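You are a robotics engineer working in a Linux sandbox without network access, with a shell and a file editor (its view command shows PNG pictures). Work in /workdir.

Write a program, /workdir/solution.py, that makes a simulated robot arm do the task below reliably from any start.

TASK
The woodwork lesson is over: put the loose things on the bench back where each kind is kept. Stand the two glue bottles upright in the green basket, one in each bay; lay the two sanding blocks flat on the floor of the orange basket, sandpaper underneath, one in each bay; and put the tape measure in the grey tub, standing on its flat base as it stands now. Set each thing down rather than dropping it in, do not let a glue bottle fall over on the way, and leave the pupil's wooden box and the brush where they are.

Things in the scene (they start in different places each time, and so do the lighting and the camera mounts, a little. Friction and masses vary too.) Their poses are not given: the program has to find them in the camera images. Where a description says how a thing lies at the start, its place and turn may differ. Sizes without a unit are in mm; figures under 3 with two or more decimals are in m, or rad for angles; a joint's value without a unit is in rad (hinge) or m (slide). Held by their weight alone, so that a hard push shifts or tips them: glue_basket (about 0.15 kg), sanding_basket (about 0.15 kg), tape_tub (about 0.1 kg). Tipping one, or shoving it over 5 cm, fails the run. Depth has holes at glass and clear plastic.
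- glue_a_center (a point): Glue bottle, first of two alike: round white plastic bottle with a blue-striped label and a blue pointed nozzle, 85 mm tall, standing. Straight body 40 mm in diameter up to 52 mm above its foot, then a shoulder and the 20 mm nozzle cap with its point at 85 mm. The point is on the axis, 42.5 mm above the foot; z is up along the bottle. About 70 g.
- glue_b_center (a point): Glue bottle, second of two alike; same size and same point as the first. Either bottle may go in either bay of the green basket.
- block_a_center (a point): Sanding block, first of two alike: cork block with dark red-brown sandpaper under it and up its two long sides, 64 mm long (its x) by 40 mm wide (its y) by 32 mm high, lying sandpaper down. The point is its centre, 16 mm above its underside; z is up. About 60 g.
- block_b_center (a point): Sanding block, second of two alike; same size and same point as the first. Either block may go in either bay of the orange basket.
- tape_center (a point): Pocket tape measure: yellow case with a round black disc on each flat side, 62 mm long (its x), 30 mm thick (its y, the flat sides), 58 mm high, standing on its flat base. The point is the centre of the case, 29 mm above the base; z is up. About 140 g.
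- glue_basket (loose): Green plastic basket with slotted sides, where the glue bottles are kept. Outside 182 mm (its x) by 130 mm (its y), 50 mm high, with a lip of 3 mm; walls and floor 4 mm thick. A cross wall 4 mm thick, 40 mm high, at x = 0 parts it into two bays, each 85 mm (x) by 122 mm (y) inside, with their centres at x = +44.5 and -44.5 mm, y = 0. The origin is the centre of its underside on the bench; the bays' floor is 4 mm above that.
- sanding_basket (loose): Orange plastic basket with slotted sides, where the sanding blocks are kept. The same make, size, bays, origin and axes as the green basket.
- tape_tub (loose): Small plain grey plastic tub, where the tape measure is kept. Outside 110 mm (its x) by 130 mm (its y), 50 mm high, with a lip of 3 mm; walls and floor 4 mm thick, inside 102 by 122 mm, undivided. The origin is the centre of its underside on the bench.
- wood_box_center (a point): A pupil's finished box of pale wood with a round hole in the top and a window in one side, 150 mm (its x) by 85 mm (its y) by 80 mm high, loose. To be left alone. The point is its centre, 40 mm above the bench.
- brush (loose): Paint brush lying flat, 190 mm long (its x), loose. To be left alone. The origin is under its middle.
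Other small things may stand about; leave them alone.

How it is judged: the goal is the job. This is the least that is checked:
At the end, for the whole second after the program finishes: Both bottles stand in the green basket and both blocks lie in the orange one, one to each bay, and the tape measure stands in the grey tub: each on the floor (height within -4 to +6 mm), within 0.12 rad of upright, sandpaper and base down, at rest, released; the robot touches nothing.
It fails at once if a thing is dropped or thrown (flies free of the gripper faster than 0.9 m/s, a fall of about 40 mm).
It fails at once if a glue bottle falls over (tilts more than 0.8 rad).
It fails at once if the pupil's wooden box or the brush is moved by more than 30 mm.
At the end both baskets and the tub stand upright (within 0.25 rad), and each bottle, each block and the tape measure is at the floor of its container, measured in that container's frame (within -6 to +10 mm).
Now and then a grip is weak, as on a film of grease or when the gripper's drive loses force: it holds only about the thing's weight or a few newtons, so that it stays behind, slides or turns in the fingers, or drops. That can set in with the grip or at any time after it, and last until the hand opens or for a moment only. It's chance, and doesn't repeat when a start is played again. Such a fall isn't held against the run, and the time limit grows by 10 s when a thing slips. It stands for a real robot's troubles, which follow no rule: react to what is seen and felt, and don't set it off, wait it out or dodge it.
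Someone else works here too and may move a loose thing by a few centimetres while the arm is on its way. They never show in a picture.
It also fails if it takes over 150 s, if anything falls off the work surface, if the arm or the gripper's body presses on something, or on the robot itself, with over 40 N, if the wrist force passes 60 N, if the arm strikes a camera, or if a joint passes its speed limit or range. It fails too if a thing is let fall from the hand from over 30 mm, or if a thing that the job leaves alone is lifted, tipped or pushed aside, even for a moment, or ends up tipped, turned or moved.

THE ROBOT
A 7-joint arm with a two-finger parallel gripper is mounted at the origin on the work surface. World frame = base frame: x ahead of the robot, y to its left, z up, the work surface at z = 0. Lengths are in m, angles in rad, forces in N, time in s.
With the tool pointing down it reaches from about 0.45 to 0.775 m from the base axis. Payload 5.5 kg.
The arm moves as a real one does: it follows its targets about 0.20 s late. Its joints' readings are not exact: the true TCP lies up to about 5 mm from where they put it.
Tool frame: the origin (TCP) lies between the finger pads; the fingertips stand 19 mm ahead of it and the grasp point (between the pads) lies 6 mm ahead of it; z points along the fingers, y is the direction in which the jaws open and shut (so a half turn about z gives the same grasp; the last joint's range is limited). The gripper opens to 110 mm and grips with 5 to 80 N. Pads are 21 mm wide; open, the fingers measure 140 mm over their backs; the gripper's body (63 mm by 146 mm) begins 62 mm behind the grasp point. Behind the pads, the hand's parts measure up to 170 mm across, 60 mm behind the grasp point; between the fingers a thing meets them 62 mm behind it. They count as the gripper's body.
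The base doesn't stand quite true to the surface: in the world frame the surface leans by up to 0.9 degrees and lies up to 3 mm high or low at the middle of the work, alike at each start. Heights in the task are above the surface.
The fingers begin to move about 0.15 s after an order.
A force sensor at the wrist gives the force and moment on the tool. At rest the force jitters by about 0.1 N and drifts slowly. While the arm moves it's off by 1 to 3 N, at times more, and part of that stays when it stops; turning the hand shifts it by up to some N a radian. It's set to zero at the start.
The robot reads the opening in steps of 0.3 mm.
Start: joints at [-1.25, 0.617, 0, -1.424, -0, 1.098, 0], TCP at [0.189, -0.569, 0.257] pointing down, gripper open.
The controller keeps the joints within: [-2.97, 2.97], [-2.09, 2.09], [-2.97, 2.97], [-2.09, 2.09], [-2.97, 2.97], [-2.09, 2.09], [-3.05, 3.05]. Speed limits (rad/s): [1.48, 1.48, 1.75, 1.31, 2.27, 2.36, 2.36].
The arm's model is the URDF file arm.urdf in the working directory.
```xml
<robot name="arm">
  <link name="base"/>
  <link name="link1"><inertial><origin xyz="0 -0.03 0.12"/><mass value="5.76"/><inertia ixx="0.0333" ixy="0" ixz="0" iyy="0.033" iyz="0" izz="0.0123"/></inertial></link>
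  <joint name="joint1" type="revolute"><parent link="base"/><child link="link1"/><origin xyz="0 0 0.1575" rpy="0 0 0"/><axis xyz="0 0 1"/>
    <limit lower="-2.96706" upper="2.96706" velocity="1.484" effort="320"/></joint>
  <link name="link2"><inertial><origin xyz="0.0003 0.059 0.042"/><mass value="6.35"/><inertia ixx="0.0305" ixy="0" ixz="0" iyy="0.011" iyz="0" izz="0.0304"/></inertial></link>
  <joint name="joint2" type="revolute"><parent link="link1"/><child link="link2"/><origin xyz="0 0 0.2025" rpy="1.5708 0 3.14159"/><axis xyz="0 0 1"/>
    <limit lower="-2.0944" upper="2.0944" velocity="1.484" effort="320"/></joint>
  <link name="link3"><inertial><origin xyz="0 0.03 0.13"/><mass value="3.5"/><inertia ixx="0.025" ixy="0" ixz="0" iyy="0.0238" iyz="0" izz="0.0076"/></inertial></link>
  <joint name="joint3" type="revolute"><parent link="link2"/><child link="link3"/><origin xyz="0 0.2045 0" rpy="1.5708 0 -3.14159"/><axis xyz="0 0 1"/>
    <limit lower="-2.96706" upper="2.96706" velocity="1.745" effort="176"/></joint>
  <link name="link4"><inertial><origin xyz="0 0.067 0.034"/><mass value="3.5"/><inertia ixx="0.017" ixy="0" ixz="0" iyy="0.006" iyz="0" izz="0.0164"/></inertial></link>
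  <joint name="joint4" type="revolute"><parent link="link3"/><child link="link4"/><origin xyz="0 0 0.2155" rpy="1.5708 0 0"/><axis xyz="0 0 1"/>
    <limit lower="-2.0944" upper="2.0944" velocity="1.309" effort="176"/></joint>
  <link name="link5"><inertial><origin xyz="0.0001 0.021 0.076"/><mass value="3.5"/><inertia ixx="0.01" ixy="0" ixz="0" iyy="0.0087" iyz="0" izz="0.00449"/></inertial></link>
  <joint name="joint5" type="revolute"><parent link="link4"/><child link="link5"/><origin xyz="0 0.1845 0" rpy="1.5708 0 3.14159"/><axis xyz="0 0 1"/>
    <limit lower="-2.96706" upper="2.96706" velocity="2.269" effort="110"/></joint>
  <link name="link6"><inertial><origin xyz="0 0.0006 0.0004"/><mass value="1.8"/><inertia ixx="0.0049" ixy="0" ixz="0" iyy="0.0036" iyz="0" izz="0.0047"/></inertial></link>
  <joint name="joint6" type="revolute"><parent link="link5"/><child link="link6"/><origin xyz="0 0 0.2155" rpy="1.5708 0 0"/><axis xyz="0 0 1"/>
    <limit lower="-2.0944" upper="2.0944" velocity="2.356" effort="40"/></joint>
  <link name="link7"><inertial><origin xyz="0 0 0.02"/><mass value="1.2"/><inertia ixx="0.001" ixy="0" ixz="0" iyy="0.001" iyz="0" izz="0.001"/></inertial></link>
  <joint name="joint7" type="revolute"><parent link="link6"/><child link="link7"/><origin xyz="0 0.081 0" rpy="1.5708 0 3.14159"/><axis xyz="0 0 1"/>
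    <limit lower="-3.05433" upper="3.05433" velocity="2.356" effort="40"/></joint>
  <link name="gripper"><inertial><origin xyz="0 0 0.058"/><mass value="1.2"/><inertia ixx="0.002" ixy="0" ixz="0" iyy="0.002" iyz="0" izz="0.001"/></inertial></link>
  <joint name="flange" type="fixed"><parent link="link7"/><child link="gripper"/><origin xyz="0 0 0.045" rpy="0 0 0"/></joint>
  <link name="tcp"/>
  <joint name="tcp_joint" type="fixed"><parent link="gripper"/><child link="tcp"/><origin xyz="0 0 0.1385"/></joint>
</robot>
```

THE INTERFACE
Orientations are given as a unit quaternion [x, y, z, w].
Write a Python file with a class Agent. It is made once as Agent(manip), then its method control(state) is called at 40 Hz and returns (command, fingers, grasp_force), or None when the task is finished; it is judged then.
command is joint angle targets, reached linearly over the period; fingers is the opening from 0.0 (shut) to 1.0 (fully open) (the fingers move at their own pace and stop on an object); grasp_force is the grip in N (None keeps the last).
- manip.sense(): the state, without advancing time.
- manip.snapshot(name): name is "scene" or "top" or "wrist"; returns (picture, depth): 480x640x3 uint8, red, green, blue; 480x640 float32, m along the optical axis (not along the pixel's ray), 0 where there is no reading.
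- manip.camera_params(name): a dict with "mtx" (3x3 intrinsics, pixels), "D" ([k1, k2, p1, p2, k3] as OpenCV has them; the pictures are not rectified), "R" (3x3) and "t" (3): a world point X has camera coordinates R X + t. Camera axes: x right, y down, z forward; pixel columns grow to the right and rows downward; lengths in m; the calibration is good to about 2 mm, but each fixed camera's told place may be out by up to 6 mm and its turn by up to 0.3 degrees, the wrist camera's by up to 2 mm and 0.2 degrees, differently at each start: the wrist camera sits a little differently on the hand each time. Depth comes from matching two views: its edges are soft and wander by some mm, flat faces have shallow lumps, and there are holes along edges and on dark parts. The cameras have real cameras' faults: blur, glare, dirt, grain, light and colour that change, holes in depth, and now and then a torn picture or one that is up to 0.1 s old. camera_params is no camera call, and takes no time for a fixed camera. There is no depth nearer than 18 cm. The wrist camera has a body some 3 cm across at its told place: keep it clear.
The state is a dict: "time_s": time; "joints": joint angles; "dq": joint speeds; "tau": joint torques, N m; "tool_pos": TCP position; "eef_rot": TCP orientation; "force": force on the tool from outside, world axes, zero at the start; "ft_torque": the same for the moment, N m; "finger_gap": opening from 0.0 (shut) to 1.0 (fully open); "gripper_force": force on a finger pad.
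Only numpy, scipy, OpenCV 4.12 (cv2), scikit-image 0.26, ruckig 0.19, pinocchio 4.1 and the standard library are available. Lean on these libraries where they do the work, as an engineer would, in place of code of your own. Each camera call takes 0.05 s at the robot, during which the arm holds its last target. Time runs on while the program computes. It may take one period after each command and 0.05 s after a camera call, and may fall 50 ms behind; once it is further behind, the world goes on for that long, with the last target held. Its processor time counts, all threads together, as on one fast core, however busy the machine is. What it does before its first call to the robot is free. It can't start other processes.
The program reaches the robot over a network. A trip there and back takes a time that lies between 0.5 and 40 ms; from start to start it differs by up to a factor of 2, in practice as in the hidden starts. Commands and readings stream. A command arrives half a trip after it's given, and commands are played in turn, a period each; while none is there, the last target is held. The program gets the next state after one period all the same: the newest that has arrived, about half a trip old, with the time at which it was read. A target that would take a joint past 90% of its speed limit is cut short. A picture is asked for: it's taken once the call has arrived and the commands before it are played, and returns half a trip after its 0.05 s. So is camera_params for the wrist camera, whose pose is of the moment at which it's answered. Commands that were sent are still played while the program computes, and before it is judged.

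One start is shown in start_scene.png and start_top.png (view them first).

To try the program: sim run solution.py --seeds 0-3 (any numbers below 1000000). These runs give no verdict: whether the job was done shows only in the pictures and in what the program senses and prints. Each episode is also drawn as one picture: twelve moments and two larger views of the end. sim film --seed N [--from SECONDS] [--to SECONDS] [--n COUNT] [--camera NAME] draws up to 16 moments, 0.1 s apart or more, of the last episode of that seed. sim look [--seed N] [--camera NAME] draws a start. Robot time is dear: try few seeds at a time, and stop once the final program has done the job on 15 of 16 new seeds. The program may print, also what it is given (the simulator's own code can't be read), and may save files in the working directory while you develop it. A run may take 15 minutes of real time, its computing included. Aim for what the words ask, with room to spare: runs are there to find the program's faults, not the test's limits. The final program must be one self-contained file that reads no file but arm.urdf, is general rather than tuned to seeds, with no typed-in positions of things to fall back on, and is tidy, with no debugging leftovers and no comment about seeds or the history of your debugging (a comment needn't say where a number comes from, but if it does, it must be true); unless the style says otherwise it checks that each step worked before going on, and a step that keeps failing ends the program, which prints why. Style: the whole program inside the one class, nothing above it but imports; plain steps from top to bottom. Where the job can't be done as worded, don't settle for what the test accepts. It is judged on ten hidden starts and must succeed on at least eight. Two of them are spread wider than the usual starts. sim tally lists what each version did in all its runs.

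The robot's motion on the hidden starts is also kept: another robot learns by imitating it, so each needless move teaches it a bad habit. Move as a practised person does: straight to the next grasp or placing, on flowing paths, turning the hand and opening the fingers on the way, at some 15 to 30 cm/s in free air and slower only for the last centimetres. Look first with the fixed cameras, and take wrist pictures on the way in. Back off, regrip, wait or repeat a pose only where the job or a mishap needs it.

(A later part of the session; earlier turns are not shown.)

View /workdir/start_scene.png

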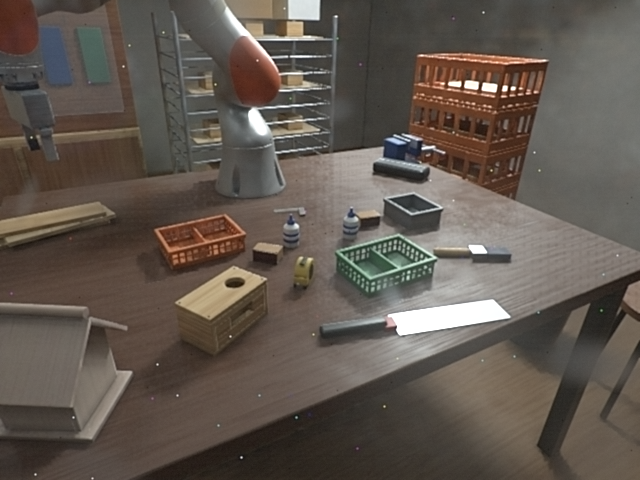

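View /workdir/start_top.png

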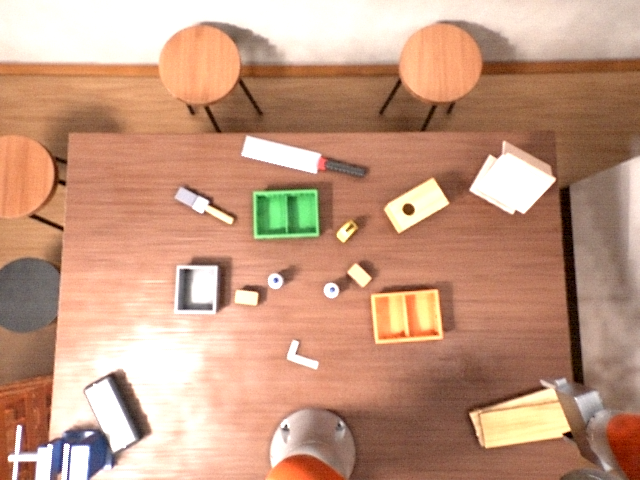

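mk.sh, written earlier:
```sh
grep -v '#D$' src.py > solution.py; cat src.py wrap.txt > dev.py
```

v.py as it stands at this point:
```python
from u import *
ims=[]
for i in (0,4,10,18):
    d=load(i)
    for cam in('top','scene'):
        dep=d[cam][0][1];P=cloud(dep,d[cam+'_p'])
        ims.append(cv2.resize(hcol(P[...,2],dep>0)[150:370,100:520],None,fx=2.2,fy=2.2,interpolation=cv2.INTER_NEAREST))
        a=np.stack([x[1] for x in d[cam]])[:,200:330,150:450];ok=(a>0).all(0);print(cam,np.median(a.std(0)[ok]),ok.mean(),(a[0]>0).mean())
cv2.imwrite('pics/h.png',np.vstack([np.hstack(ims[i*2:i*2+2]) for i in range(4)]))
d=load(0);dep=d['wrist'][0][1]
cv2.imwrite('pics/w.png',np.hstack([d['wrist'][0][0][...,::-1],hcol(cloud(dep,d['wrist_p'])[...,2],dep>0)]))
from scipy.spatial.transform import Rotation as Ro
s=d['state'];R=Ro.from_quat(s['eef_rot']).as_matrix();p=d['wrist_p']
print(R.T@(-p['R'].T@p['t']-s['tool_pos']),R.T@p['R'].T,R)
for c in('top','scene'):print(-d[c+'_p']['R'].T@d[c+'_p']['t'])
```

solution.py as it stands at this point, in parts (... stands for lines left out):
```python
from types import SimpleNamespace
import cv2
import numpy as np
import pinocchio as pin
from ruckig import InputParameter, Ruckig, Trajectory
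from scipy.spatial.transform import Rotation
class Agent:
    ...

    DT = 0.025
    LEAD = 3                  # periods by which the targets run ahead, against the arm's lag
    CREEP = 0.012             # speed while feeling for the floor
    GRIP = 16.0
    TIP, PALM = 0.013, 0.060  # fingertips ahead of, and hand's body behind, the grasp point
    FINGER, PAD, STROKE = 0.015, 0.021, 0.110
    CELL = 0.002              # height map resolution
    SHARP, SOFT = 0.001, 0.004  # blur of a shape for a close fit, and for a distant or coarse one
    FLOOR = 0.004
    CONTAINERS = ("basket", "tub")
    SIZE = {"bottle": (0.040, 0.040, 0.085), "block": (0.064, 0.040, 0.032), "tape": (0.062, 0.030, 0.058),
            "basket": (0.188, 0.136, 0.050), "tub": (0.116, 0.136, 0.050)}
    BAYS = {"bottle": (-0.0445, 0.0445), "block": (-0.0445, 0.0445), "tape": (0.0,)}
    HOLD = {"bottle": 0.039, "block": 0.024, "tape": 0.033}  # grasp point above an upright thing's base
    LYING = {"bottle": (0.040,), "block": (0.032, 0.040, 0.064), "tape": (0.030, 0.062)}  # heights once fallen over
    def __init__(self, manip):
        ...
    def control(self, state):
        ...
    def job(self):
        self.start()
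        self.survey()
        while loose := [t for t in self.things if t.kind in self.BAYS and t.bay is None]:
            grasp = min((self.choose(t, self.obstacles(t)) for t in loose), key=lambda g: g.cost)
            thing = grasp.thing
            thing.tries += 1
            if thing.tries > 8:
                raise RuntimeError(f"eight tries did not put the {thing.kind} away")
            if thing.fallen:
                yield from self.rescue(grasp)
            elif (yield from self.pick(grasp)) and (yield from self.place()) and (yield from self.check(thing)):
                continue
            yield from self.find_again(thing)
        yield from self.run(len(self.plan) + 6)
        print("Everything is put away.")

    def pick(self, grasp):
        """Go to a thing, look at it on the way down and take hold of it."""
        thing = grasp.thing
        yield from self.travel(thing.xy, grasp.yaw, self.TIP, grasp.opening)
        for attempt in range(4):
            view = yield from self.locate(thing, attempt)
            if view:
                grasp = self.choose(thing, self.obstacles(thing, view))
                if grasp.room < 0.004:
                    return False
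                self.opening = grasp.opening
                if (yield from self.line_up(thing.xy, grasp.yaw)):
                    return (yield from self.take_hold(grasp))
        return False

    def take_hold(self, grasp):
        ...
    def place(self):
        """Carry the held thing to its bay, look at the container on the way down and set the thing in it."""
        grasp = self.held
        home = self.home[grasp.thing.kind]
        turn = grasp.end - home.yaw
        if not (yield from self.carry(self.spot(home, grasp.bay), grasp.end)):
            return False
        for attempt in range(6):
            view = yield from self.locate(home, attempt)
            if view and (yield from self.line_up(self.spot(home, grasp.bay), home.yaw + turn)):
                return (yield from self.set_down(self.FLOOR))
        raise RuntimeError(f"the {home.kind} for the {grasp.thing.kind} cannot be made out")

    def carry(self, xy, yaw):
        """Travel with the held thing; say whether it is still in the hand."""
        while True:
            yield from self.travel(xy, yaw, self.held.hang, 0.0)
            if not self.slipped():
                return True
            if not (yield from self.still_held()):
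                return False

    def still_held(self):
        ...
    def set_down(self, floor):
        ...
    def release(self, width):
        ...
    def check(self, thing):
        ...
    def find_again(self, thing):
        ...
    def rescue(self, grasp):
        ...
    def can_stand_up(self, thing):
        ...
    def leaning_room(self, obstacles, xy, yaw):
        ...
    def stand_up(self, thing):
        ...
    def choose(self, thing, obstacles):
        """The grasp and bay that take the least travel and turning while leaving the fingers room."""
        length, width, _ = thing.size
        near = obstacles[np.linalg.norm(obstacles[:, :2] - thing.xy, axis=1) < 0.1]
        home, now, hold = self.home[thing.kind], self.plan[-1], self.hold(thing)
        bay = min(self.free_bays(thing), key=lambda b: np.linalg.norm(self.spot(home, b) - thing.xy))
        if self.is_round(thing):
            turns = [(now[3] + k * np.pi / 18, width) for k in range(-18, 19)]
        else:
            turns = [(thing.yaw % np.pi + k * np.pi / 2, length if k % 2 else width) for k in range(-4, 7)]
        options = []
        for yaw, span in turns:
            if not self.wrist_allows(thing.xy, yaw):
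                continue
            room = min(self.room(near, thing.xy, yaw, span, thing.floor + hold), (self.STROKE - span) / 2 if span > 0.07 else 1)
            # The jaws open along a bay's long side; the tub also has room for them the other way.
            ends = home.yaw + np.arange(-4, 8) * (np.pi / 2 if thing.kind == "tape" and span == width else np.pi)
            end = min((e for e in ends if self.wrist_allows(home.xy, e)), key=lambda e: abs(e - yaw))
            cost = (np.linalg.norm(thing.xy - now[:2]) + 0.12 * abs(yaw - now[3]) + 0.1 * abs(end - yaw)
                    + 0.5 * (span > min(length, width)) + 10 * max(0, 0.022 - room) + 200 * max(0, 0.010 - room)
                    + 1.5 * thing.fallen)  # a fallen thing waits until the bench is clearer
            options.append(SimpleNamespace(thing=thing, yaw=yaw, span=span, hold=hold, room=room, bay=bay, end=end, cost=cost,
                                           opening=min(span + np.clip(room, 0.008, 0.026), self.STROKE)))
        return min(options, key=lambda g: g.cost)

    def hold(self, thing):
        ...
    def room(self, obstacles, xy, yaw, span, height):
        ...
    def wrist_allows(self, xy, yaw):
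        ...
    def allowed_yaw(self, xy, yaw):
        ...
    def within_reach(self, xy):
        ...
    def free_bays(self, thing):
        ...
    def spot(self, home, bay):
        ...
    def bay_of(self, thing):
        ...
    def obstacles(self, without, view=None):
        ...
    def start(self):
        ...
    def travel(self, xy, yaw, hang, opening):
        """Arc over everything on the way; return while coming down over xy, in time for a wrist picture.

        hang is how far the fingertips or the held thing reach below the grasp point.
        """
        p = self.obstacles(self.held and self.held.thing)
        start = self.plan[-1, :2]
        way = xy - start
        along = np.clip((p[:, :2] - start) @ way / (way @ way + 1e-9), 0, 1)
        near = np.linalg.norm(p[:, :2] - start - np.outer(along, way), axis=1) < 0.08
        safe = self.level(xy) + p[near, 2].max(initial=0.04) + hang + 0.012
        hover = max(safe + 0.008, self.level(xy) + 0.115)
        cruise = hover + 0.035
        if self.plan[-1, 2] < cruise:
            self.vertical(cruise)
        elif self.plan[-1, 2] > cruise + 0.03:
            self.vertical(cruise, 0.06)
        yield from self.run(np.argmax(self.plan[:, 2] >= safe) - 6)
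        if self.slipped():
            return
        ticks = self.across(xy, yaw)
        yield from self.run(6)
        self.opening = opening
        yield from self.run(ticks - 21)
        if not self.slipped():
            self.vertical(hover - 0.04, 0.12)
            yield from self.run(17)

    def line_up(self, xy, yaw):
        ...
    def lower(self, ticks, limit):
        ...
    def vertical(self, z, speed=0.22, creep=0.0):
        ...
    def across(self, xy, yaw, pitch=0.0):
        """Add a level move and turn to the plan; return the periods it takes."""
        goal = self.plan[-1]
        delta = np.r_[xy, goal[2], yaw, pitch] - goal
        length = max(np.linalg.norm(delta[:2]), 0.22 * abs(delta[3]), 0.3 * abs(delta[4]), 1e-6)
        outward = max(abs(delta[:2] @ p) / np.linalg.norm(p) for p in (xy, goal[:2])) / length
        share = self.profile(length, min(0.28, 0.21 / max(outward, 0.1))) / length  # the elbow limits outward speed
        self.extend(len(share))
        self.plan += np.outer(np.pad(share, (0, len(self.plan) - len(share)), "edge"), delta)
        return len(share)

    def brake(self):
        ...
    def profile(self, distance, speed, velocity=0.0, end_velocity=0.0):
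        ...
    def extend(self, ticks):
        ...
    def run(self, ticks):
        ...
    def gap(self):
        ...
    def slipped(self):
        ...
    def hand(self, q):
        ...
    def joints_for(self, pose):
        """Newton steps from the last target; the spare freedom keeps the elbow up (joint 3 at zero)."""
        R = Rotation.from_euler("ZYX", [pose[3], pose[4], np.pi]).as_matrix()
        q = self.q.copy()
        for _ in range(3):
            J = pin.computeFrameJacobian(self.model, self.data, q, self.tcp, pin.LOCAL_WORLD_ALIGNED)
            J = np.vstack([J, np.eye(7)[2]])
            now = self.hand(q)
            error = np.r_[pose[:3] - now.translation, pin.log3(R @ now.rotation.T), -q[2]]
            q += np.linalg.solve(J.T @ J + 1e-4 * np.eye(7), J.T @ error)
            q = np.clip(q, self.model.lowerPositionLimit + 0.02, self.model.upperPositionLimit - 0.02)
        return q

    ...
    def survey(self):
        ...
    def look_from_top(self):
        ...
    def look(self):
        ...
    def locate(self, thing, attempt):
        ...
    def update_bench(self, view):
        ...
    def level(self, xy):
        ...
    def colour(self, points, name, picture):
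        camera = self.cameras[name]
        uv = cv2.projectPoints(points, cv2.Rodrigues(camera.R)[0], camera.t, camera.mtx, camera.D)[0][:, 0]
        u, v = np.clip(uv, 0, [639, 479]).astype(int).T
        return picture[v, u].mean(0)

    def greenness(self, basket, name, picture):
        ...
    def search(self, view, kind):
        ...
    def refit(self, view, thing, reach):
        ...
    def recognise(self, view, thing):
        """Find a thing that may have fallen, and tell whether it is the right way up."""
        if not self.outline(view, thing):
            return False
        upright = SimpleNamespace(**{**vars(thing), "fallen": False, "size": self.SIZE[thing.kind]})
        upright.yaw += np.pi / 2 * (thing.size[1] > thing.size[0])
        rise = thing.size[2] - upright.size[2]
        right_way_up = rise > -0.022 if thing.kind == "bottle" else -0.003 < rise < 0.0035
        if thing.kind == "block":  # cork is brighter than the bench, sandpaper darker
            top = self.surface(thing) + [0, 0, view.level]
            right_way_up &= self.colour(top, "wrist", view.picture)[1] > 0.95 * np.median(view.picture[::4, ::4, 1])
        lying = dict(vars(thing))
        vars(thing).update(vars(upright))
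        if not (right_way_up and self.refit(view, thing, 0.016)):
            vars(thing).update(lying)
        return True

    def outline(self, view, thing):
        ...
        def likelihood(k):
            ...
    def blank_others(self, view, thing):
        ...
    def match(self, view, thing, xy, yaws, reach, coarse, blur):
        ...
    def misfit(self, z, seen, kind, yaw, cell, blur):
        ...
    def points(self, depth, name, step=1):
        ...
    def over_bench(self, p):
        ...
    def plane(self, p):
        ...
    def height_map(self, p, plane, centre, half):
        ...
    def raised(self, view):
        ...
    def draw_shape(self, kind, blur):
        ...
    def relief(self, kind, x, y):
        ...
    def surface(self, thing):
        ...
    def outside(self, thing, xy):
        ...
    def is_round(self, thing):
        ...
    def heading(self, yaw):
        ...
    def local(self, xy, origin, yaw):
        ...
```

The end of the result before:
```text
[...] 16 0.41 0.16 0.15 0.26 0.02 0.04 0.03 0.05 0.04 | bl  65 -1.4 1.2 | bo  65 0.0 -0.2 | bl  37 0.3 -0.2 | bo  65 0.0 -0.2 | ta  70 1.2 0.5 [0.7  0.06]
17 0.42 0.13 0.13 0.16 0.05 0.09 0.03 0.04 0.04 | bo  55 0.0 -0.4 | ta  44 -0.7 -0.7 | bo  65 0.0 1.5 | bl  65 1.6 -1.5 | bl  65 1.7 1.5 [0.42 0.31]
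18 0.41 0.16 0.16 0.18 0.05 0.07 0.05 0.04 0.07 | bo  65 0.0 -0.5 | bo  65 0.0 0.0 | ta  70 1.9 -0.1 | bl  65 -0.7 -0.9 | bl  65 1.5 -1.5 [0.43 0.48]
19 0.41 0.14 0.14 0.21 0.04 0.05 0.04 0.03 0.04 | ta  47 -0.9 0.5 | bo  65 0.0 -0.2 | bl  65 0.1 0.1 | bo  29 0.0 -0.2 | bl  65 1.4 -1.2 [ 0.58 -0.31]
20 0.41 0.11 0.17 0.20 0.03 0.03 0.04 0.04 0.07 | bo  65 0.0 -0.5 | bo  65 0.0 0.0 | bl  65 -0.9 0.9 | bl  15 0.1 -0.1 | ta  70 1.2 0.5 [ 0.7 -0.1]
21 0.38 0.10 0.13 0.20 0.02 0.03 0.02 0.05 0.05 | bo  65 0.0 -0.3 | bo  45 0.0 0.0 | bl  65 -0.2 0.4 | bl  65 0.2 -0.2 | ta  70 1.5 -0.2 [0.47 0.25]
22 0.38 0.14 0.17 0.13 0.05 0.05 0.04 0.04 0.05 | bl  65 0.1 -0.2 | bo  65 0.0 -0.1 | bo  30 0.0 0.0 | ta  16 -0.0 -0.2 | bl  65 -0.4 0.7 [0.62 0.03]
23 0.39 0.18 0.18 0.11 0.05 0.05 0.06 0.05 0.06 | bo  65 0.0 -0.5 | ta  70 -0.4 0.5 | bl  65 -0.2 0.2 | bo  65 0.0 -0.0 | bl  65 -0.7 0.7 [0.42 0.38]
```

```bash
cd /workdir; python3 - <<'E'
s=open('src.py').read()
def rep(a,b):
    global s
    assert s.count(a)==1,a
    s=s.replace(a,b)
rep('''        if not (yield from self.carry(self.spot(home, grasp.bay), grasp.end)):
            return False
        for attempt in range(6):
''','''        for attempt in range(6):
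            if (attempt == 0 or self.slipped()) and not (yield from self.carry(self.spot(home, grasp.bay), grasp.end)):
                return False
''')
rep('''        while True:
            yield from self.travel(xy, yaw, self.held.hang, 0.0)
            if not self.slipped():
                return True
            if not (yield from self.still_held()):
                return False
''','''        while not self.slipped() or (yield from self.still_held()):
            yield from self.travel(xy, yaw, self.held.hang, 0.0)
            if not self.slipped():
                return True
        return False
''')
rep('''            room = min(self.room(near, thing.xy, yaw, span, thing.floor + hold), (self.STROKE - span) / 2 if span > 0.07 else 1)
''','''            hold = self.hold(thing)
            if self.room(near, thing.xy, yaw, span, thing.floor + hold) < 0:
                hold += 0.005  # a little higher may take the hand over a tall neighbour
            room = self.room(near, thing.xy, yaw, span, thing.floor + hold)
''')
rep("home, now, hold = self.home[thing.kind], self.plan[-1], self.hold(thing)","home, now = self.home[thing.kind], self.plan[-1]")
rep("            if not self.wrist_allows(thing.xy, yaw):","            if not self.wrist_allows(thing.xy, yaw) or span > max(0.075, min(length, width)):")
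rep("+ 1.5 * thing.fallen)  # a fallen thing waits until the bench is clearer","+ 0.3 * (hold > self.hold(thing))\n                    + 1.5 * thing.fallen + 0.5 * (thing.tries > 1))  # a troublesome thing waits until the bench is clearer")
rep("0.5 * (span > min(length, width))","0.5 * (span > min(length, width) + 0.005)")
open('src.py','w').write(s)
E
cat > drop.txt <<'E'

Rec=Agent
class Agent(Rec):
    KINDS=('bottle','block','tape')
    def control(s,st):
        c=Rec.control(s,st)
        if not hasattr(s,'done'): s.done=set(); s.n=0; s.t0=None
        if c is None: return c
        if s.held and s.held.thing.kind in s.KINDS and s.held.thing.kind not in s.done and not s.held.thing.fallen:
            s.t0=s.t0 or st['time_s']
            if st['time_s']-s.t0>0.7: s.done.add(s.held.thing.kind); s.n=3; s.t0=None; s.note('DROP')
        if s.n>0:
            s.n-=1; return c[0],0.5,c[2]
        return c
E
sh mk.sh; cat dev.py drop.txt > dropt.py; sim run dropt.py --seeds 12-13 > o.txt; grep -vE "level|  room|gap 3" o.txt
```

```text
seed 12: stopped at 43.63 s: the program stopped with an error, or used up its computing time (43.63 s, 0.37 s of it while the program computed)
  peaks (forces smoothed over 0.04 s; joint_speed as a share of its limit): {'wrist_N': 14.11, 'joint_speed': 0.72}
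  printed:
    Traceback (most recent call last):
      File "/workdir/dropt.py", line 786, in control
        c=Rec.control(s,st)
      File "/workdir/dropt.py", line 779, in control
        n='data/run_%d.pkl'%os.getpid(); print(n); pickle.dump(dict(log=s.log,pics=s.pics,mount=s.mount.homogeneous,told=s.told),open(n,'wb'))
                                                                                                                         ^^^^^^
    AttributeError: 'Agent' object has no attribute 'told'. Did you mean: 'hold'?
    0.00 [('basket', [0.353, -0.247], 1.41, 0.14), ('basket', [0.721, 0.047], 1.43, 0.18), ('tub', [0.415, 0.464], 1.59, 0.15), ('bottle', [0.584, 0.039], 0.0, 0.07), ('bottle', [0.529, 0.152], 0.0, 0.07), ('tape', [0.438, -0.094], 1.42, 0.07), ('block', [0.452, 0.145], 2.2, 0.03), ('block', [0.52, -0.027], 0.76, 0.03)]
    0.00 tape False room 0.070 span 0.030 yaw 1.42 end 1.59
    3.03   refit tape [4.2 0.2] 0.041 misfit 0.026
    4.86 DROP
    5.03 WEAK 0.030578766381950118
    The tape slipped.
    5.48   slipped, gap 0.6
    6.63   outline [0.496 0.008] 6.13 [0.0525 0.0619 0.031 ]
    6.63   found True [0.496 0.008] 6.13 [0.053 0.062 0.031] 0.0 None
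    6.63 bottle False room 0.026 span 0.040 yaw 1.50 end 1.43
    7.88   refit bottle [-3.8 -1.5] 0.000 misfit 0.047
    9.64 DROP
    9.82 WEAK 0.03079470467127976
    The bottle slipped.
    10.24   slipped, gap 0.6
    11.34   outline [0.729 0.019] 0.12 [0.0811 0.0382 0.0399]
    11.34   found True [0.729 0.019] 0.12 [0.081 0.038 0.04 ] 0.004 None
    11.34 bottle False room 0.027 span 0.040 yaw 1.25 end 1.43
    12.63   refit bottle [ 0.5 -0.8] 0.000 misfit 0.048
    15.43   refit basket [-1.  -0.1] 0.022 misfit 0.108
    16.50   touch True 0.9
    17.35   refit bottle [-0.4 -0.4] -0.197 misfit 0.045
    17.35 block False room 0.065 span 0.040 yaw 2.20 end 1.41
    19.14   refit block [-4.   1.1] 0.060 misfit 0.016
    21.19 DROP
    21.37 WEAK 0.003610550193116069
    The block slipped.
    21.77   slipped, gap 0.6
    22.94   outline [0.439 0.063] 2.84 [0.0414 0.0653 0.0327]
    22.94   bright 1.89071326353845
    22.94   refit block [-0.6  2.3] 0.022 misfit 0.016
    22.94   found False [0.438 0.065] 4.44 [0.064 0.04  0.032] 0.0 None
    22.94 block False room 0.053 span 0.064 yaw 2.87 end 1.41
    24.33   refit block [ 0.1 -0.4] 0.020 misfit 0.011
    25.45   gap 63.4 [-0.9  0.5  0.3]
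    27.48   refit basket [  0.7 -14.3] 0.002 misfit 0.231
    28.18   refit basket [ 2.1 11.7] 0.004 misfit 0.170
    29.37   touch True 2.5
    30.12   refit block [ 1.8 12.5] 0.001 misfit 0.031
    30.12 bottle True room -0.010 span 0.038 yaw 3.27 end 4.59
    32.43   outline [0.731 0.021] 0.11 [0.084  0.0381 0.04  ]
    33.58   outline [0.73  0.022] 0.12 [0.0809 0.038  0.0398]
    33.58   found True [0.73  0.022] 0.12 [0.081 0.038 0.04 ] 0.004 None
    33.58 bottle True room -0.013 span 0.038 yaw 3.27 end 4.59
    34.23   outline [0.731 0.022] 0.15 [0.0848 0.0377 0.0399]
    35.24   outline [0.731 0.021] 0.09 [0.0821 0.037  0.0398]
    35.24   found True [0.731 0.021] 0.09 [0.082 0.037 0.04 ] 0.004 None
    35.24 bottle True room -0.012 span 0.037 yaw 3.23 end 4.59
    35.88   outline [0.73  0.019] 6.28 [0.083  0.037  0.0399]
    36.91   outline [0.73  0.019] 0.00 [0.079  0.037  0.0397]
    36.91   found True [0.73  0.019] 0.00 [0.079 0.037 0.04 ] 0.004 None
    36.91 bottle True room -0.009 span 0.037 yaw 3.14 end 4.59
    37.55   outline [0.731 0.02 ] 6.28 [0.079  0.039  0.0398]
    38.57   outline [0.728 0.02 ] 6.28 [0.079  0.037  0.0397]
    38.57   found True [0.728 0.02 ] 6.28 [0.079 0.037 0.04 ] 0.004 None
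    38.57 bottle True room -0.010 span 0.037 yaw 3.14 end 4.59
    39.22   outline [0.73  0.021] 0.08 [0.0816 0.0379 0.0397]
    40.23   outline [0.731 0.019] 6.28 [0.079  0.037  0.0396]
    40.23   found True [0.731 0.019] 6.28 [0.079 0.037 0.04 ] 0.004 None
    40.23 bottle True room -0.009 span 0.037 yaw 3.14 end 4.59
    40.88   outline [0.729 0.019] 6.28 [0.075  0.037  0.0398]
    41.89   outline [0.731 0.018] 0.00 [0.081  0.039  0.0397]
    41.89   found True [0.731 0.018] 0.00 [0.081 0.039 0.04 ] 0.004 None
    41.89 bottle True room -0.009 span 0.039 yaw 3.14 end 4.59
    42.54   outline [0.73  0.021] 0.10 [0.0794 0.0384 0.0398]
    43.56   outline [0.731 0.02 ] 0.07 [0.0818 0.036  0.0396]
    43.56   found True [0.731 0.02 ] 0.07 [0.082 0.036 0.04 ] 0.004 None
    Giving up: eight tries did not put the bottle away
    data/run_733.pkl
seed 13: stopped at 44.33 s: the force at the wrist passed 60 N (44.33 s, 0.38 s of it while the program computed)
  peaks (forces smoothed over 0.04 s; joint_speed as a share of its limit): {'wrist_N': 99.89, 'joint_speed': 0.63}; upsets: ['glue_a was moved 32 mm at 2.3 s']
  printed:
    0.00 [('basket', [0.657, 0.141], 1.48, 0.15), ('basket', [0.52, -0.345], 1.39, 0.16), ('tub', [0.407, 0.37], 1.66, 0.14), ('bottle', [0.497, -0.051], 0.0, 0.04), ('bottle', [0.429, -0.071], 0.0, 0.04), ('tape', [0.418, 0.104], 2.12, 0.03), ('block', [0.42, -0.18], 2.94, 0.04), ('block', [0.518, 0.107], 2.4, 0.04)]
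    0.00 bottle False room 0.032 span 0.040 yaw 1.37 end 1.48
    3.10   refit bottle [-2.4  1.1] 0.000 misfit 0.041
    4.26   refit bottle [0.9 0.5] 0.000 misfit 0.067
    6.21 DROP
    6.41 WEAK 0.0
    The bottle slipped.
    6.81   slipped, gap 0.6
    7.93   outline [ 0.488 -0.09 ] 3.14 [0.037  0.035  0.0738]
    7.93   refit bottle [2.2 0.4] -3.142 misfit 0.028
    7.93   found False [ 0.491 -0.089] 0.00 [0.04  0.04  0.085] 0.0 None
    7.93 bottle False room 0.065 span 0.040 yaw 1.07 end 1.48
    8.67   refit bottle [-56.7  43.8] 0.000 misfit 0.259
    9.47   refit bottle [-56.1  43. ] 0.000 misfit 0.262
    10.18   refit bottle [-56.6  43.3] 0.000 misfit 0.260
    10.88   refit bottle [-56.8  43.3] 0.000 misfit 0.257
    12.21   outline [0.431 0.008] 1.95 [0.0745 0.0396 0.0403]
    12.21   found True [0.431 0.008] 1.95 [0.075 0.04  0.04 ] 0.0 None
    12.21 bottle False room 0.065 span 0.040 yaw 1.07 end 1.48
    12.93   refit bottle [-0.4 -0.6] 0.000 misfit 0.037
    15.99   refit basket [-3.6 -1.3] -0.013 misfit 0.140
    17.17   touch True -0.2
    18.04   refit bottle [-1.  -0.2] -0.391 misfit 0.045
    18.04 block False room 0.055 span 0.040 yaw 2.40 end 1.39
    19.38   refit block [-0.8 -4.4] -0.177 misfit 0.011
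    21.43 DROP
    21.62 WEAK 0.0
    The block slipped.
    22.02   slipped, gap 0.6
    23.20   outline [0.571 0.037] 0.73 [0.0332 0.0646 0.041 ]
    23.20   bright 1.0154873543620346
    23.20   found True [0.571 0.037] 0.73 [0.033 0.065 0.041] 0.0 None
    23.20 tape False room 0.070 span 0.030 yaw 2.12 end 1.66
    24.31   refit tape [3.9 1.2] -0.122 misfit 0.022
    25.53   gap 29.8 [ 0.1 -0.1  3.2]
    26.26 DROP
    26.46 WEAK 0.0
    The tape slipped.
    26.88   slipped, gap 0.6
    28.03   outline [0.35  0.179] 3.40 [0.059  0.0644 0.0309]
    28.03   found True [0.35  0.179] 3.40 [0.059 0.064 0.031] 0.0 None
    28.03 block False room 0.065 span 0.040 yaw 2.94 end 1.39
    30.07   refit block [ 2.3 -1.3] -0.031 misfit 0.015
    33.34   refit basket [-0.8  3.4] -0.023 misfit 0.167
    34.45   touch True 2.1
    35.23   refit block [-1.2 -0. ] 0.016 misfit 0.013
    35.23 bottle True room 0.065 span 0.040 yaw 1.95 end 1.46
    36.98   outline [0.428 0.011] 1.99 [0.0836 0.0388 0.0404]
    40.76   touch True 0.6
    42.26   outline [ 0.431 -0.004] 1.57 [0.073  0.039  0.0405]
    42.26   found True [ 0.431 -0.004] 1.57 [0.073 0.039 0.04 ] 0.0 None
    42.26 tape True room 0.056 span 0.059 yaw 1.83 end 1.66
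    43.56   outline [0.351 0.178] 3.48 [0.0585 0.0633 0.0311]
seed 12 drawn, picture: /workdir/pics/film_41_12.png
seed 13 drawn, picture: /workdir/pics/film_41_13.png
2 run
```

View /workdir/pics/film_41_13.png

View /workdir/pics/film_41_12.png

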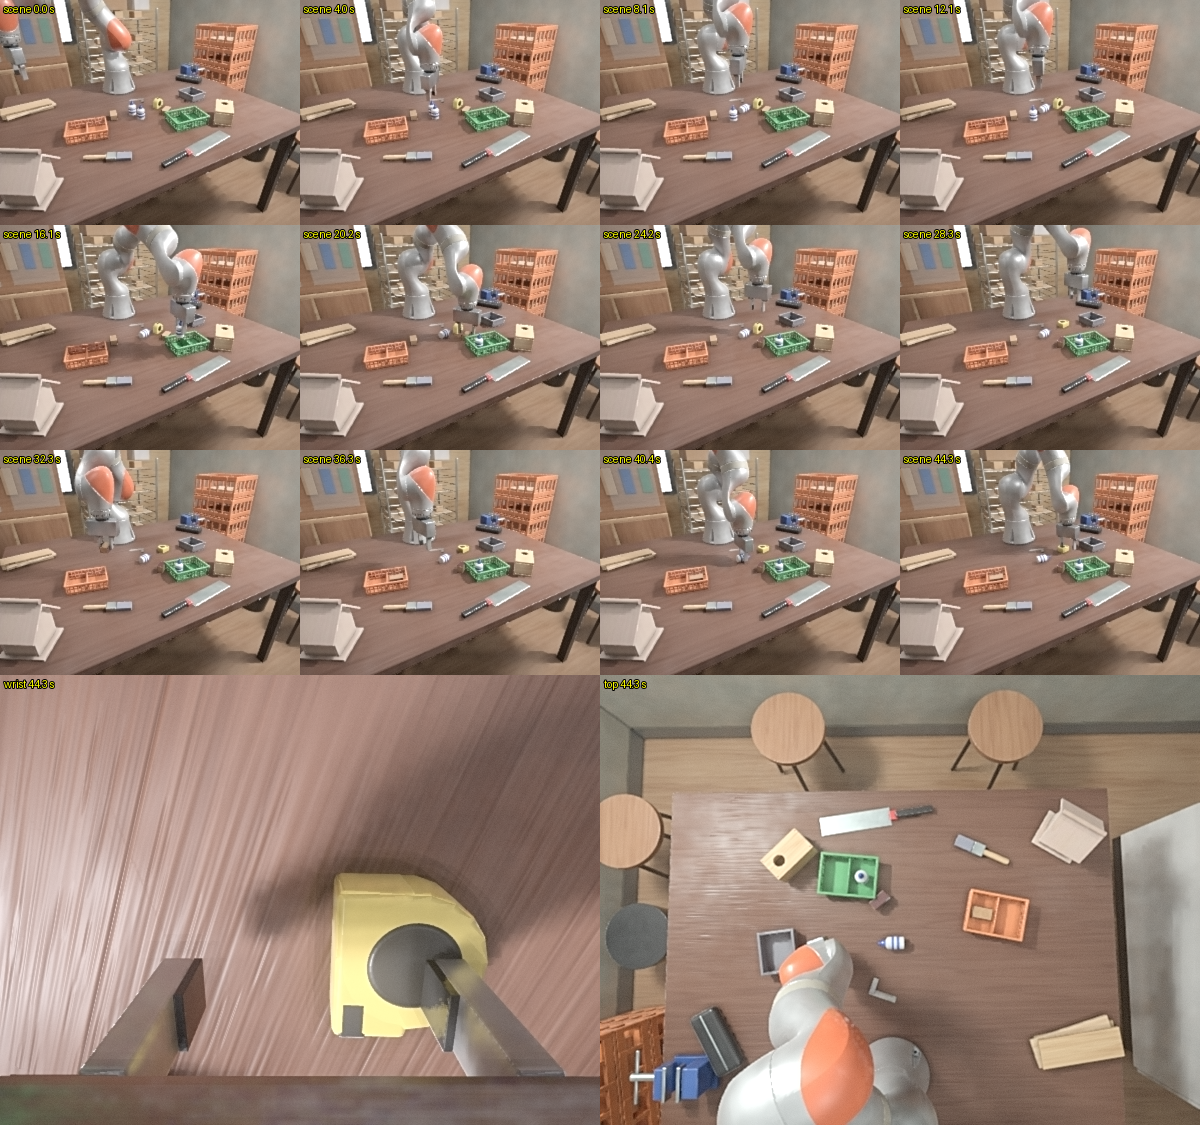

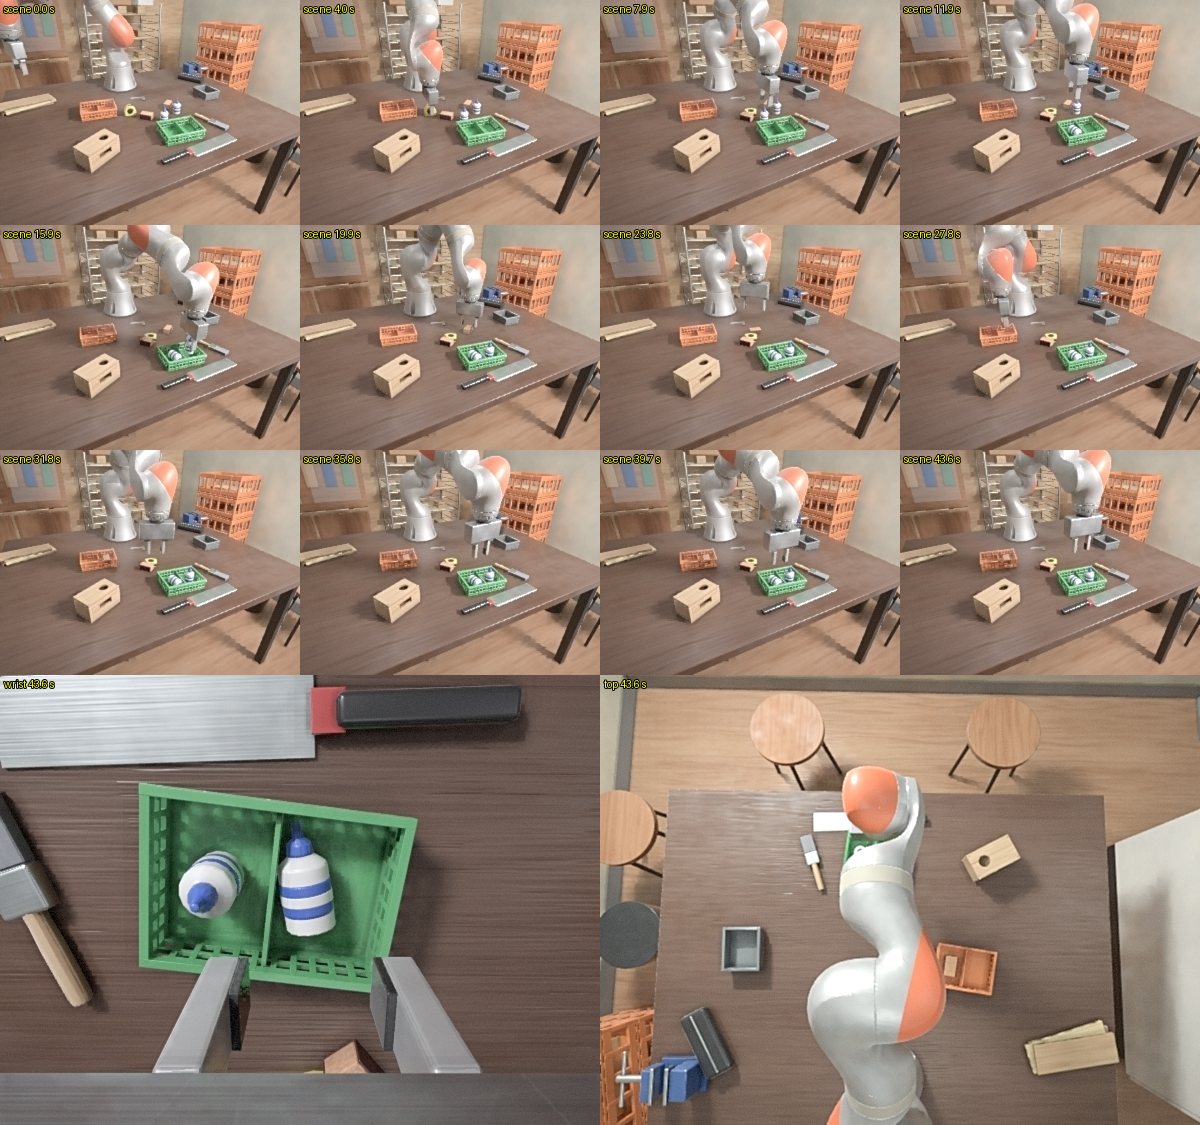

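```bash
cd /workdir; python3 - <<'E'
s=open('src.py').read()
def rep(a,b):
    global s
    assert s.count(a)==1,a
    s=s.replace(a,b)
rep('''    CELL = 0.002 ''','''    NEAR, FAR = 0.418, 0.770  # reach with the hand upright; beyond these it leans
    WRIST = 0.2705            # from the grasp point back to the wrist's centre
    CELL = 0.002 ''')
rep('''        R = Rotation.from_euler("ZYX", [pose[3], pose[4], np.pi]).as_matrix()
''','''        radius = np.linalg.norm(pose[:2])
        beyond = 0.003 * (np.logaddexp(0, (self.NEAR - radius) / 0.003) - np.logaddexp(0, (radius - self.FAR) / 0.003))
        lean = Rotation.from_rotvec(np.array([-pose[1], pose[0], 0]) / radius * beyond / self.WRIST)
        R = (lean * Rotation.from_euler("ZYX", [pose[3], pose[4], np.pi])).as_matrix()
''')
rep('''            q = np.clip(q, self.model.lowerPositionLimit + 0.02, self.model.upperPositionLimit - 0.02)
        return q
''','''        if (abs(q) > self.model.upperPositionLimit - 0.005).any() or np.linalg.norm(error[:3]) > 0.003:
            raise RuntimeError(f"the arm cannot reach {pose[:3].round(3)}")
        return q
''')
rep('''        start = self.plan[-1, :2]
        way = xy - start
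        along = np.clip((p[:, :2] - start) @ way / (way @ way + 1e-9), 0, 1)
        near = np.linalg.norm(p[:, :2] - start - np.outer(along, way), axis=1) < 0.08
''','''        way = self.route(self.plan[-1, :2], xy, np.linspace(0, 1, 40))
        near = KDTree(way).query(p[:, :2], distance_upper_bound=0.08)[0] < 0.08
''')
rep("from scipy.spatial.t","from scipy.spatial import KDTree\nfrom scipy.spatial.t")
rep('''        self.plan += np.outer(np.pad(share, (0, len(self.plan) - len(share)), "edge"), delta)
        return len(share)
''','''        ticks, share = len(share), np.pad(share, (0, len(self.plan) - len(share)), "edge")
        self.plan += np.c_[self.route(goal[:2], xy, share) - goal[:2], np.outer(share, delta[2:])]
        return ticks

    def route(self, start, end, share):
        """Points on the way from start to end: straight, or bowed outward if that would pass too near the base."""
        radii = np.linalg.norm(start + np.outer(np.linspace(0, 1, 21), end - start), axis=1)
        bow = max(0, min(radii[0], radii[-1], self.NEAR + 0.015) - radii.min())
        line = start + np.outer(share, end - start)
        return line * (1 + bow * 4 * share * (1 - share) / np.linalg.norm(line, axis=1))[:, None]
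''')
rep("goal = self.plan[-1]\n","goal = self.plan[-1].copy()\n")
rep('''                if grasp.room < 0.004:
                    return False
''','''                if grasp.room < 0.004:
                    print(f"There is no room for the fingers at the {thing.kind}.")
                    thing.tries += 2
                    return False
''')
rep('''                    return (yield from self.take_hold(grasp))
''','''                    return (yield from self.take_hold(grasp))
            elif attempt:
                break
''')
rep('eight tries did not put the {thing.kind} away','repeated tries did not put the {thing.kind} away')
rep("0.5 * (thing.tries > 1)","0.3 * max(0, thing.tries - 1)")
rep('''        if not self.outline(view, thing):
            return False
        upright''','''        for other in self.things:  # it may have struck a neighbour
            if other is not thing and not other.fallen and np.linalg.norm(other.xy - view.centre) < 0.14:
                self.refit(view, other, 0.04)
        if not self.outline(view, thing):
            return False
        upright''')
rep('''            top = self.surface(thing) + [0, 0, view.level]
            self.note("  bright", self.colour(top, "wrist", view.picture)[1] / np.median(view.picture[::4, ::4, 1]))  #D
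            right_way_up &= self.colour(top, "wrist", view.picture)[1] > 0.95 * np.median(view.picture[::4, ::4, 1])
''','''            top = self.colour(self.surface(thing) + [0, 0, view.level], "wrist", view.picture)[1]
            self.note("  bright", top, np.median(view.picture[::4, ::4, 1]))  #D
            right_way_up &= top > min(1.25 * np.median(view.picture[::4, ::4, 1]), 220)
''')
rep("cork is brighter than the bench, sandpaper darker","cork is much brighter than the bench; sandpaper is not")
rep("return picture[v, u].mean(0)","return np.median(picture[v, u], axis=0)")
rep('''        for other in self.things:  # it may have struck a neighbour
''','''        thing.fallen, thing.size = True, (0.001, 0.001, 0.0)  # its place is unknown, so it accounts for nothing
        for other in self.things:  # it may have struck a neighbour
''') if 0 else None
open('src.py','w').write(s)
E
sed -i 's/,told=s.told//' wrap.txt; sh mk.sh; cat dev.py drop.txt > dropt.py; sim run dropt.py --seeds 12-13 > o.txt; grep -vE "level|  room|gap 3|WEAK" o.txt
```

```text
seed 12: stopped at 74.02 s: the program stopped with an error, or used up its computing time (74.02 s, 0.34 s of it while the program computed)
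  peaks (forces smoothed over 0.04 s; joint_speed as a share of its limit): {'wrist_N': 16.63, 'joint_speed': 0.72}
  printed:
    Traceback (most recent call last):
      File "/workdir/dropt.py", line 806, in control
        c=Rec.control(s,st)
      File "/workdir/dropt.py", line 799, in control
        n='data/run_%d.pkl'%os.getpid(); print(n); pickle.dump(dict(log=s.log,pics=s.pics,mount=s.mount.homogeneous),open(n,'wb'))
                                                   ~~~~~~~~~~~^^^^^^^^^^^^^^^^^^^^^^^^^^^^^^^^^^^^^^^^^^^^^^^^^^^^^^^^^^^^^^^^^^^^
    OSError: [Errno 27] File too large
    0.00 [('basket', [0.353, -0.247], 1.43, 0.14), ('basket', [0.721, 0.047], 1.43, 0.16), ('tub', [0.415, 0.463], 1.58, 0.17), ('bottle', [0.584, 0.038], 0.0, 0.04), ('bottle', [0.53, 0.153], 0.0, 0.05), ('tape', [0.439, -0.094], 1.5, 0.06), ('block', [0.449, 0.144], 2.23, 0.04), ('block', [0.518, -0.027], 0.67, 0.04)]
    0.00 tape False room 0.070 span 0.030 yaw 1.50 end 1.58
    3.01   refit tape [ 3.4 -0.5] -0.090 misfit 0.022
    4.83 DROP
    The tape slipped.
    5.43   slipped, gap 0.6
    6.58   refit block [-0.3  0.7] 0.024 misfit 0.025
    6.58   refit block [ 19.3 -16.7] 0.360 misfit 0.017
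    6.58   outline [0.486 0.002] 0.05 [0.0586 0.0628 0.0309]
    6.58   found True [0.486 0.002] 0.05 [0.059 0.063 0.031] 0.0 None
    6.58 bottle False room 0.031 span 0.040 yaw 1.47 end 1.43
    7.83   refit bottle [-2.9  0.2] 0.000 misfit 0.044
    9.57 DROP
    The bottle slipped.
    10.17   slipped, gap 0.6
    11.24   refit basket [-1.5 -1.7] 0.010 misfit 0.085
    11.24   outline [0.734 0.011] 0.06 [0.0806 0.0363 0.0402]
    11.24   found True [0.734 0.011] 0.06 [0.081 0.036 0.04 ] 0.004 None
    11.24 bottle False room 0.022 span 0.040 yaw 1.43 end 1.44
    12.51   refit bottle [ 0.7 -1.4] 0.000 misfit 0.045
    15.31   refit basket [-1.3  0.4] 0.000 misfit 0.112
    16.45   touch True 0.0
    17.30   refit bottle [ 0.5 -0.2] -0.010 misfit 0.045
    17.30 block False room 0.065 span 0.040 yaw 2.25 end 1.43
    19.09   refit block [-0.2  0.7] 0.023 misfit 0.016
    21.12 DROP
    The block slipped.
    21.69   slipped, gap 0.6
    22.87   refit block [ 1.2 -0.4] 0.008 misfit 0.022
    22.87   outline [0.446 0.067] 2.99 [0.0417 0.068  0.057 ]
    22.87   bright 95.0 67.0
    22.87   found True [0.446 0.067] 2.99 [0.042 0.068 0.057] 0.0 None
    22.87 block False room 0.053 span 0.064 yaw 2.61 end 1.43
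    24.03   refit block [-1.2  1.4] 0.017 misfit 0.013
    25.23   gap 63.4 [-0.3  0.6  0.1]
    27.02   refit basket [ 2.5 -1.1] -0.023 misfit 0.137
    28.12   touch True 2.0
    28.90   refit block [ 0.5 -0.1] -0.007 misfit 0.012
    28.90 tape True room 0.056 span 0.059 yaw 1.62 end 1.58
    30.34   outline [0.486 0.001] 0.00 [0.057  0.061  0.0309]
    31.51   gap 58.2 [ 0.   0.  -0.5]
    34.58   touch True 1.2
    36.08   outline [ 0.557 -0.159] 1.37 [0.0575 0.063  0.0309]
    36.08   found True [ 0.557 -0.159] 1.37 [0.057 0.063 0.031] 0.0 None
    36.08 block True room 0.064 span 0.042 yaw 1.42 end 1.41
    37.80   outline [0.446 0.065] 3.08 [0.0415 0.0641 0.0328]
    42.33   touch True 1.2
    43.83   outline [0.45  0.065] 4.85 [0.0413 0.0638 0.0328]
    43.83   bright 157.0 86.0
    43.83   refit block [-1.9 -0.3] 0.006 misfit 0.010
    43.83   found False [0.449 0.065] 6.43 [0.064 0.04  0.032] 0.0 None
    43.83 block False room 0.065 span 0.040 yaw 3.28 end 4.55
    44.47   refit block [ 0.3 -0.1] -0.002 misfit 0.011
    48.06   refit basket [-0.3  0.2] 0.004 misfit 0.136
    49.13   touch True 2.4
    49.88   refit block [-0.1  2. ] 0.010 misfit 0.015
    49.88 tape True room 0.056 span 0.057 yaw 2.94 end 1.58
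    51.35   outline [ 0.555 -0.158] 1.41 [0.0595 0.0635 0.0309]
    53.69   gap 61.7 [ 2.2 -1.8  0.6]
    56.79   touch True 7.1
    58.97   outline [ 0.556 -0.142] 3.04 [0.0605 0.0311 0.0592]
    58.97   refit tape [ 1.5 -2.4] -0.053 misfit 0.033
    58.97   found False [ 0.558 -0.144] 2.99 [0.062 0.03  0.058] 0.0 None
    58.97 tape False room 0.070 span 0.030 yaw 2.99 end 3.15
    60.79   refit tape [-0.6  1.3] -0.053 misfit 0.023
    61.91   gap 29.8 [-0.6  0.2  1.3]
    64.96   refit tub [-5.3  0.7] 0.001 misfit 0.092
    66.05   touch True 1.1
    66.90   refit tape [-0.2  0.8] 0.037 misfit 0.023
    66.90 bottle True room -0.003 span 0.036 yaw 3.20 end 4.58
    69.47   outline [0.734 0.016] 0.12 [0.081  0.0385 0.0399]
    There is no room for the fingers at the bottle.
    70.62   refit basket [-0.2  0.8] 0.002 misfit 0.098
    70.62   refit bottle [0.7 1.2] 0.000 misfit 0.044
    70.62   outline [0.733 0.015] 0.11 [0.0783 0.0381 0.0397]
    70.62   found True [0.733 0.015] 0.11 [0.078 0.038 0.04 ] 0.004 None
    70.62 bottle True room -0.007 span 0.038 yaw 3.25 end 4.58
    71.26   outline [0.733 0.016] 0.15 [0.0795 0.0401 0.0399]
    There is no room for the fingers at the bottle.
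    72.28   refit basket [-0.5  0.2] -0.000 misfit 0.109
    72.28   refit bottle [-0.4 -0.4] 0.000 misfit 0.044
    72.28   outline [0.732 0.016] 0.11 [0.0787 0.0399 0.0397]
    72.28   found True [0.732 0.016] 0.11 [0.079 0.04  0.04 ] 0.004 None
    72.28 bottle True room -0.009 span 0.040 yaw 3.25 end 4.58
    72.92   outline [0.733 0.015] 0.09 [0.0812 0.0397 0.0398]
    There is no room for the fingers at the bottle.
    73.94   refit basket [ 0.  -0.4] -0.003 misfit 0.107
    73.94   refit bottle [0.1 0.4] 0.000 misfit 0.044
    73.94   outline [0.732 0.015] 0.13 [0.0779 0.0391 0.0397]
    73.94   found True [0.732 0.015] 0.13 [0.078 0.039 0.04 ] 0.004 None
    Giving up: repeated tries did not put the bottle away
    data/run_4741.pkl
seed 13: stopped at 87.75 s: the program stopped with an error, or used up its computing time (87.75 s, 0.32 s of it while the program computed)
  peaks (forces smoothed over 0.04 s; joint_speed as a share of its limit): {'wrist_N': 16.6, 'joint_speed': 0.89}; upsets: ['glue_a was moved 32 mm at 2.2 s']
  printed:
    Traceback (most recent call last):
      File "/workdir/dropt.py", line 806, in control
        c=Rec.control(s,st)
      File "/workdir/dropt.py", line 799, in control
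        n='data/run_%d.pkl'%os.getpid(); print(n); pickle.dump(dict(log=s.log,pics=s.pics,mount=s.mount.homogeneous),open(n,'wb'))
                                                   ~~~~~~~~~~~^^^^^^^^^^^^^^^^^^^^^^^^^^^^^^^^^^^^^^^^^^^^^^^^^^^^^^^^^^^^^^^^^^^^
    OSError: [Errno 27] File too large
    0.00 [('basket', [0.657, 0.142], 1.48, 0.14), ('basket', [0.52, -0.345], 1.4, 0.16), ('tub', [0.407, 0.37], 1.67, 0.15), ('bottle', [0.427, -0.071], 0.0, 0.06), ('bottle', [0.496, -0.052], 0.0, 0.07), ('tape', [0.416, 0.104], 2.18, 0.04), ('block', [0.515, 0.108], 2.32, 0.04), ('block', [0.42, -0.179], 2.94, 0.04)]
    0.00 bottle False room 0.018 span 0.040 yaw 1.89 end 1.48
    3.04   refit bottle [-0.1  0.6] 0.000 misfit 0.034
    3.92   refit bottle [-0.3 -0.7] 0.000 misfit 0.044
    5.88 DROP
    The bottle slipped.
    6.47   slipped, gap 0.6
    7.60   refit bottle [-14.  -40.3] 0.000 misfit 0.012
    7.60   outline [0.442 0.047] 1.11 [0.0708 0.0359 0.0403]
    7.60   found True [0.442 0.047] 1.11 [0.071 0.036 0.04 ] 0.0 None
    7.60 bottle False room 0.065 span 0.040 yaw 1.92 end 1.48
    8.41   refit bottle [1.2 0.6] 0.000 misfit 0.043
    11.46   refit basket [-7.1 -1.8] -0.001 misfit 0.141
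    12.54   touch True 1.2
    13.39   refit bottle [-1.  -0.5] 0.442 misfit 0.053
    13.39 block False room 0.019 span 0.040 yaw 2.32 end 1.40
    14.67   refit block [-0.7 -5. ] -0.115 misfit 0.015
    16.68 DROP
    The block slipped.
    17.27   slipped, gap 0.6
    18.45   outline [0.562 0.03 ] 3.71 [0.0429 0.065  0.0328]
    18.45   bright 206.0 113.0
    18.45   refit block [-0.2  1.8] 0.015 misfit 0.025
    18.45   found False [0.562 0.032] 5.29 [0.064 0.04  0.032] 0.0 None
    18.45 tape False room 0.070 span 0.030 yaw 2.18 end 1.67
    19.55   refit tape [1.5 2.6] -0.170 misfit 0.028
    20.78   gap 29.8 [-0.1 -0.4  4.6]
    21.51 DROP
    The tape slipped.
    22.13   slipped, gap 0.6
    23.28   outline [0.504 0.223] 0.52 [0.0577 0.0648 0.031 ]
    23.28   found True [0.504 0.223] 0.52 [0.058 0.065 0.031] 0.0 None
    23.28 block False room 0.065 span 0.040 yaw 2.94 end 1.40
    25.31   refit block [ 0.6 -3.1] -0.051 misfit 0.013
    28.57   refit basket [-2.3  3.4] -0.033 misfit 0.158
    29.77   touch True 0.7
    30.54   refit block [-1.1 -0.3] 0.007 misfit 0.012
    30.54 block False room 0.053 span 0.064 yaw 0.58 end 1.37
    32.35   refit block [0.3 1. ] 0.006 misfit 0.016
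    33.55   gap 63.4 [0.2 0.1 0.7]
    35.92   refit basket [0.9 1.8] -0.005 misfit 0.193
    37.06   touch True 1.8
    37.83   refit block [-0.4  0.1] 0.011 misfit 0.016
    37.83 bottle True room 0.067 span 0.036 yaw 1.11 end 1.47
    39.98   outline [0.441 0.054] 1.11 [0.0824 0.0395 0.0404]
    43.74   touch True 0.6
    45.24   outline [0.429 0.029] 1.65 [0.0794 0.0374 0.0402]
    45.24   found True [0.429 0.029] 1.65 [0.079 0.037 0.04 ] 0.0 None
    45.24 tape True room 0.056 span 0.058 yaw 2.10 end 1.67
    46.59   outline [0.505 0.222] 0.50 [0.0593 0.0633 0.031 ]
    47.77   gap 57.9 [1.  0.3 5.1]
    51.40   touch True 0.4
    52.90   outline [ 0.38  -0.202] 1.11 [0.0582 0.0636 0.0311]
    52.90   found True [ 0.38  -0.202] 1.11 [0.058 0.064 0.031] 0.0 None
    52.90 tape True room 0.056 span 0.058 yaw 2.68 end 1.67
    54.73   outline [ 0.378 -0.202] 1.11 [0.06   0.0627 0.0311]
    57.11   gap 61.7 [0.3 0.2 0.9]
    60.93   touch True -1.5
    63.16   outline [ 0.383 -0.189] 2.68 [0.0609 0.0314 0.0595]
    63.16   refit tape [ 2.2 -0. ] -0.019 misfit 0.022
    63.16   found False [ 0.385 -0.189] 2.66 [0.062 0.03  0.058] 0.0 None
    63.16 tape False room 0.070 span 0.030 yaw 2.66 end 3.24
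    64.98   refit tape [-2.7 -1.4] 0.008 misfit 0.026
    66.14   gap 29.8 [ 0.3 -0.6  0.1]
    68.97   refit tub [-2.7 -3.5] 0.015 misfit 0.097
    70.14   touch True 0.3
    70.99   refit tape [ 0.1 -1. ] 0.049 misfit 0.025
    70.99 bottle True room 0.066 span 0.037 yaw 4.80 end 4.62
    72.80   outline [0.431 0.032] 1.57 [0.083  0.037  0.0404]
    78.72   touch True 1.0
    80.90   outline [0.431 0.041] 1.48 [0.03   0.0381 0.0748]
    80.90   refit bottle [-0.3 -5.8] -3.051 misfit 0.034
    80.90   found False [0.431 0.035] 0.00 [0.04  0.04  0.085] 0.0 None
    80.90 bottle False room 0.065 span 0.040 yaw 4.71 end 4.62
    81.56   refit bottle [ 0.3 -0.1] 0.000 misfit 0.044
    85.11   refit basket [ 2.3 -2.4] 0.001 misfit 0.158
    86.37   touch True 1.7
    87.22   refit bottle [1. 0.] 0.096 misfit 0.052
    Everything is put away.
    data/run_4743.pkl
seed 12 drawn, picture: /workdir/pics/film_43_12.png
seed 13 drawn, picture: /workdir/pics/film_43_13.png
2 run
```

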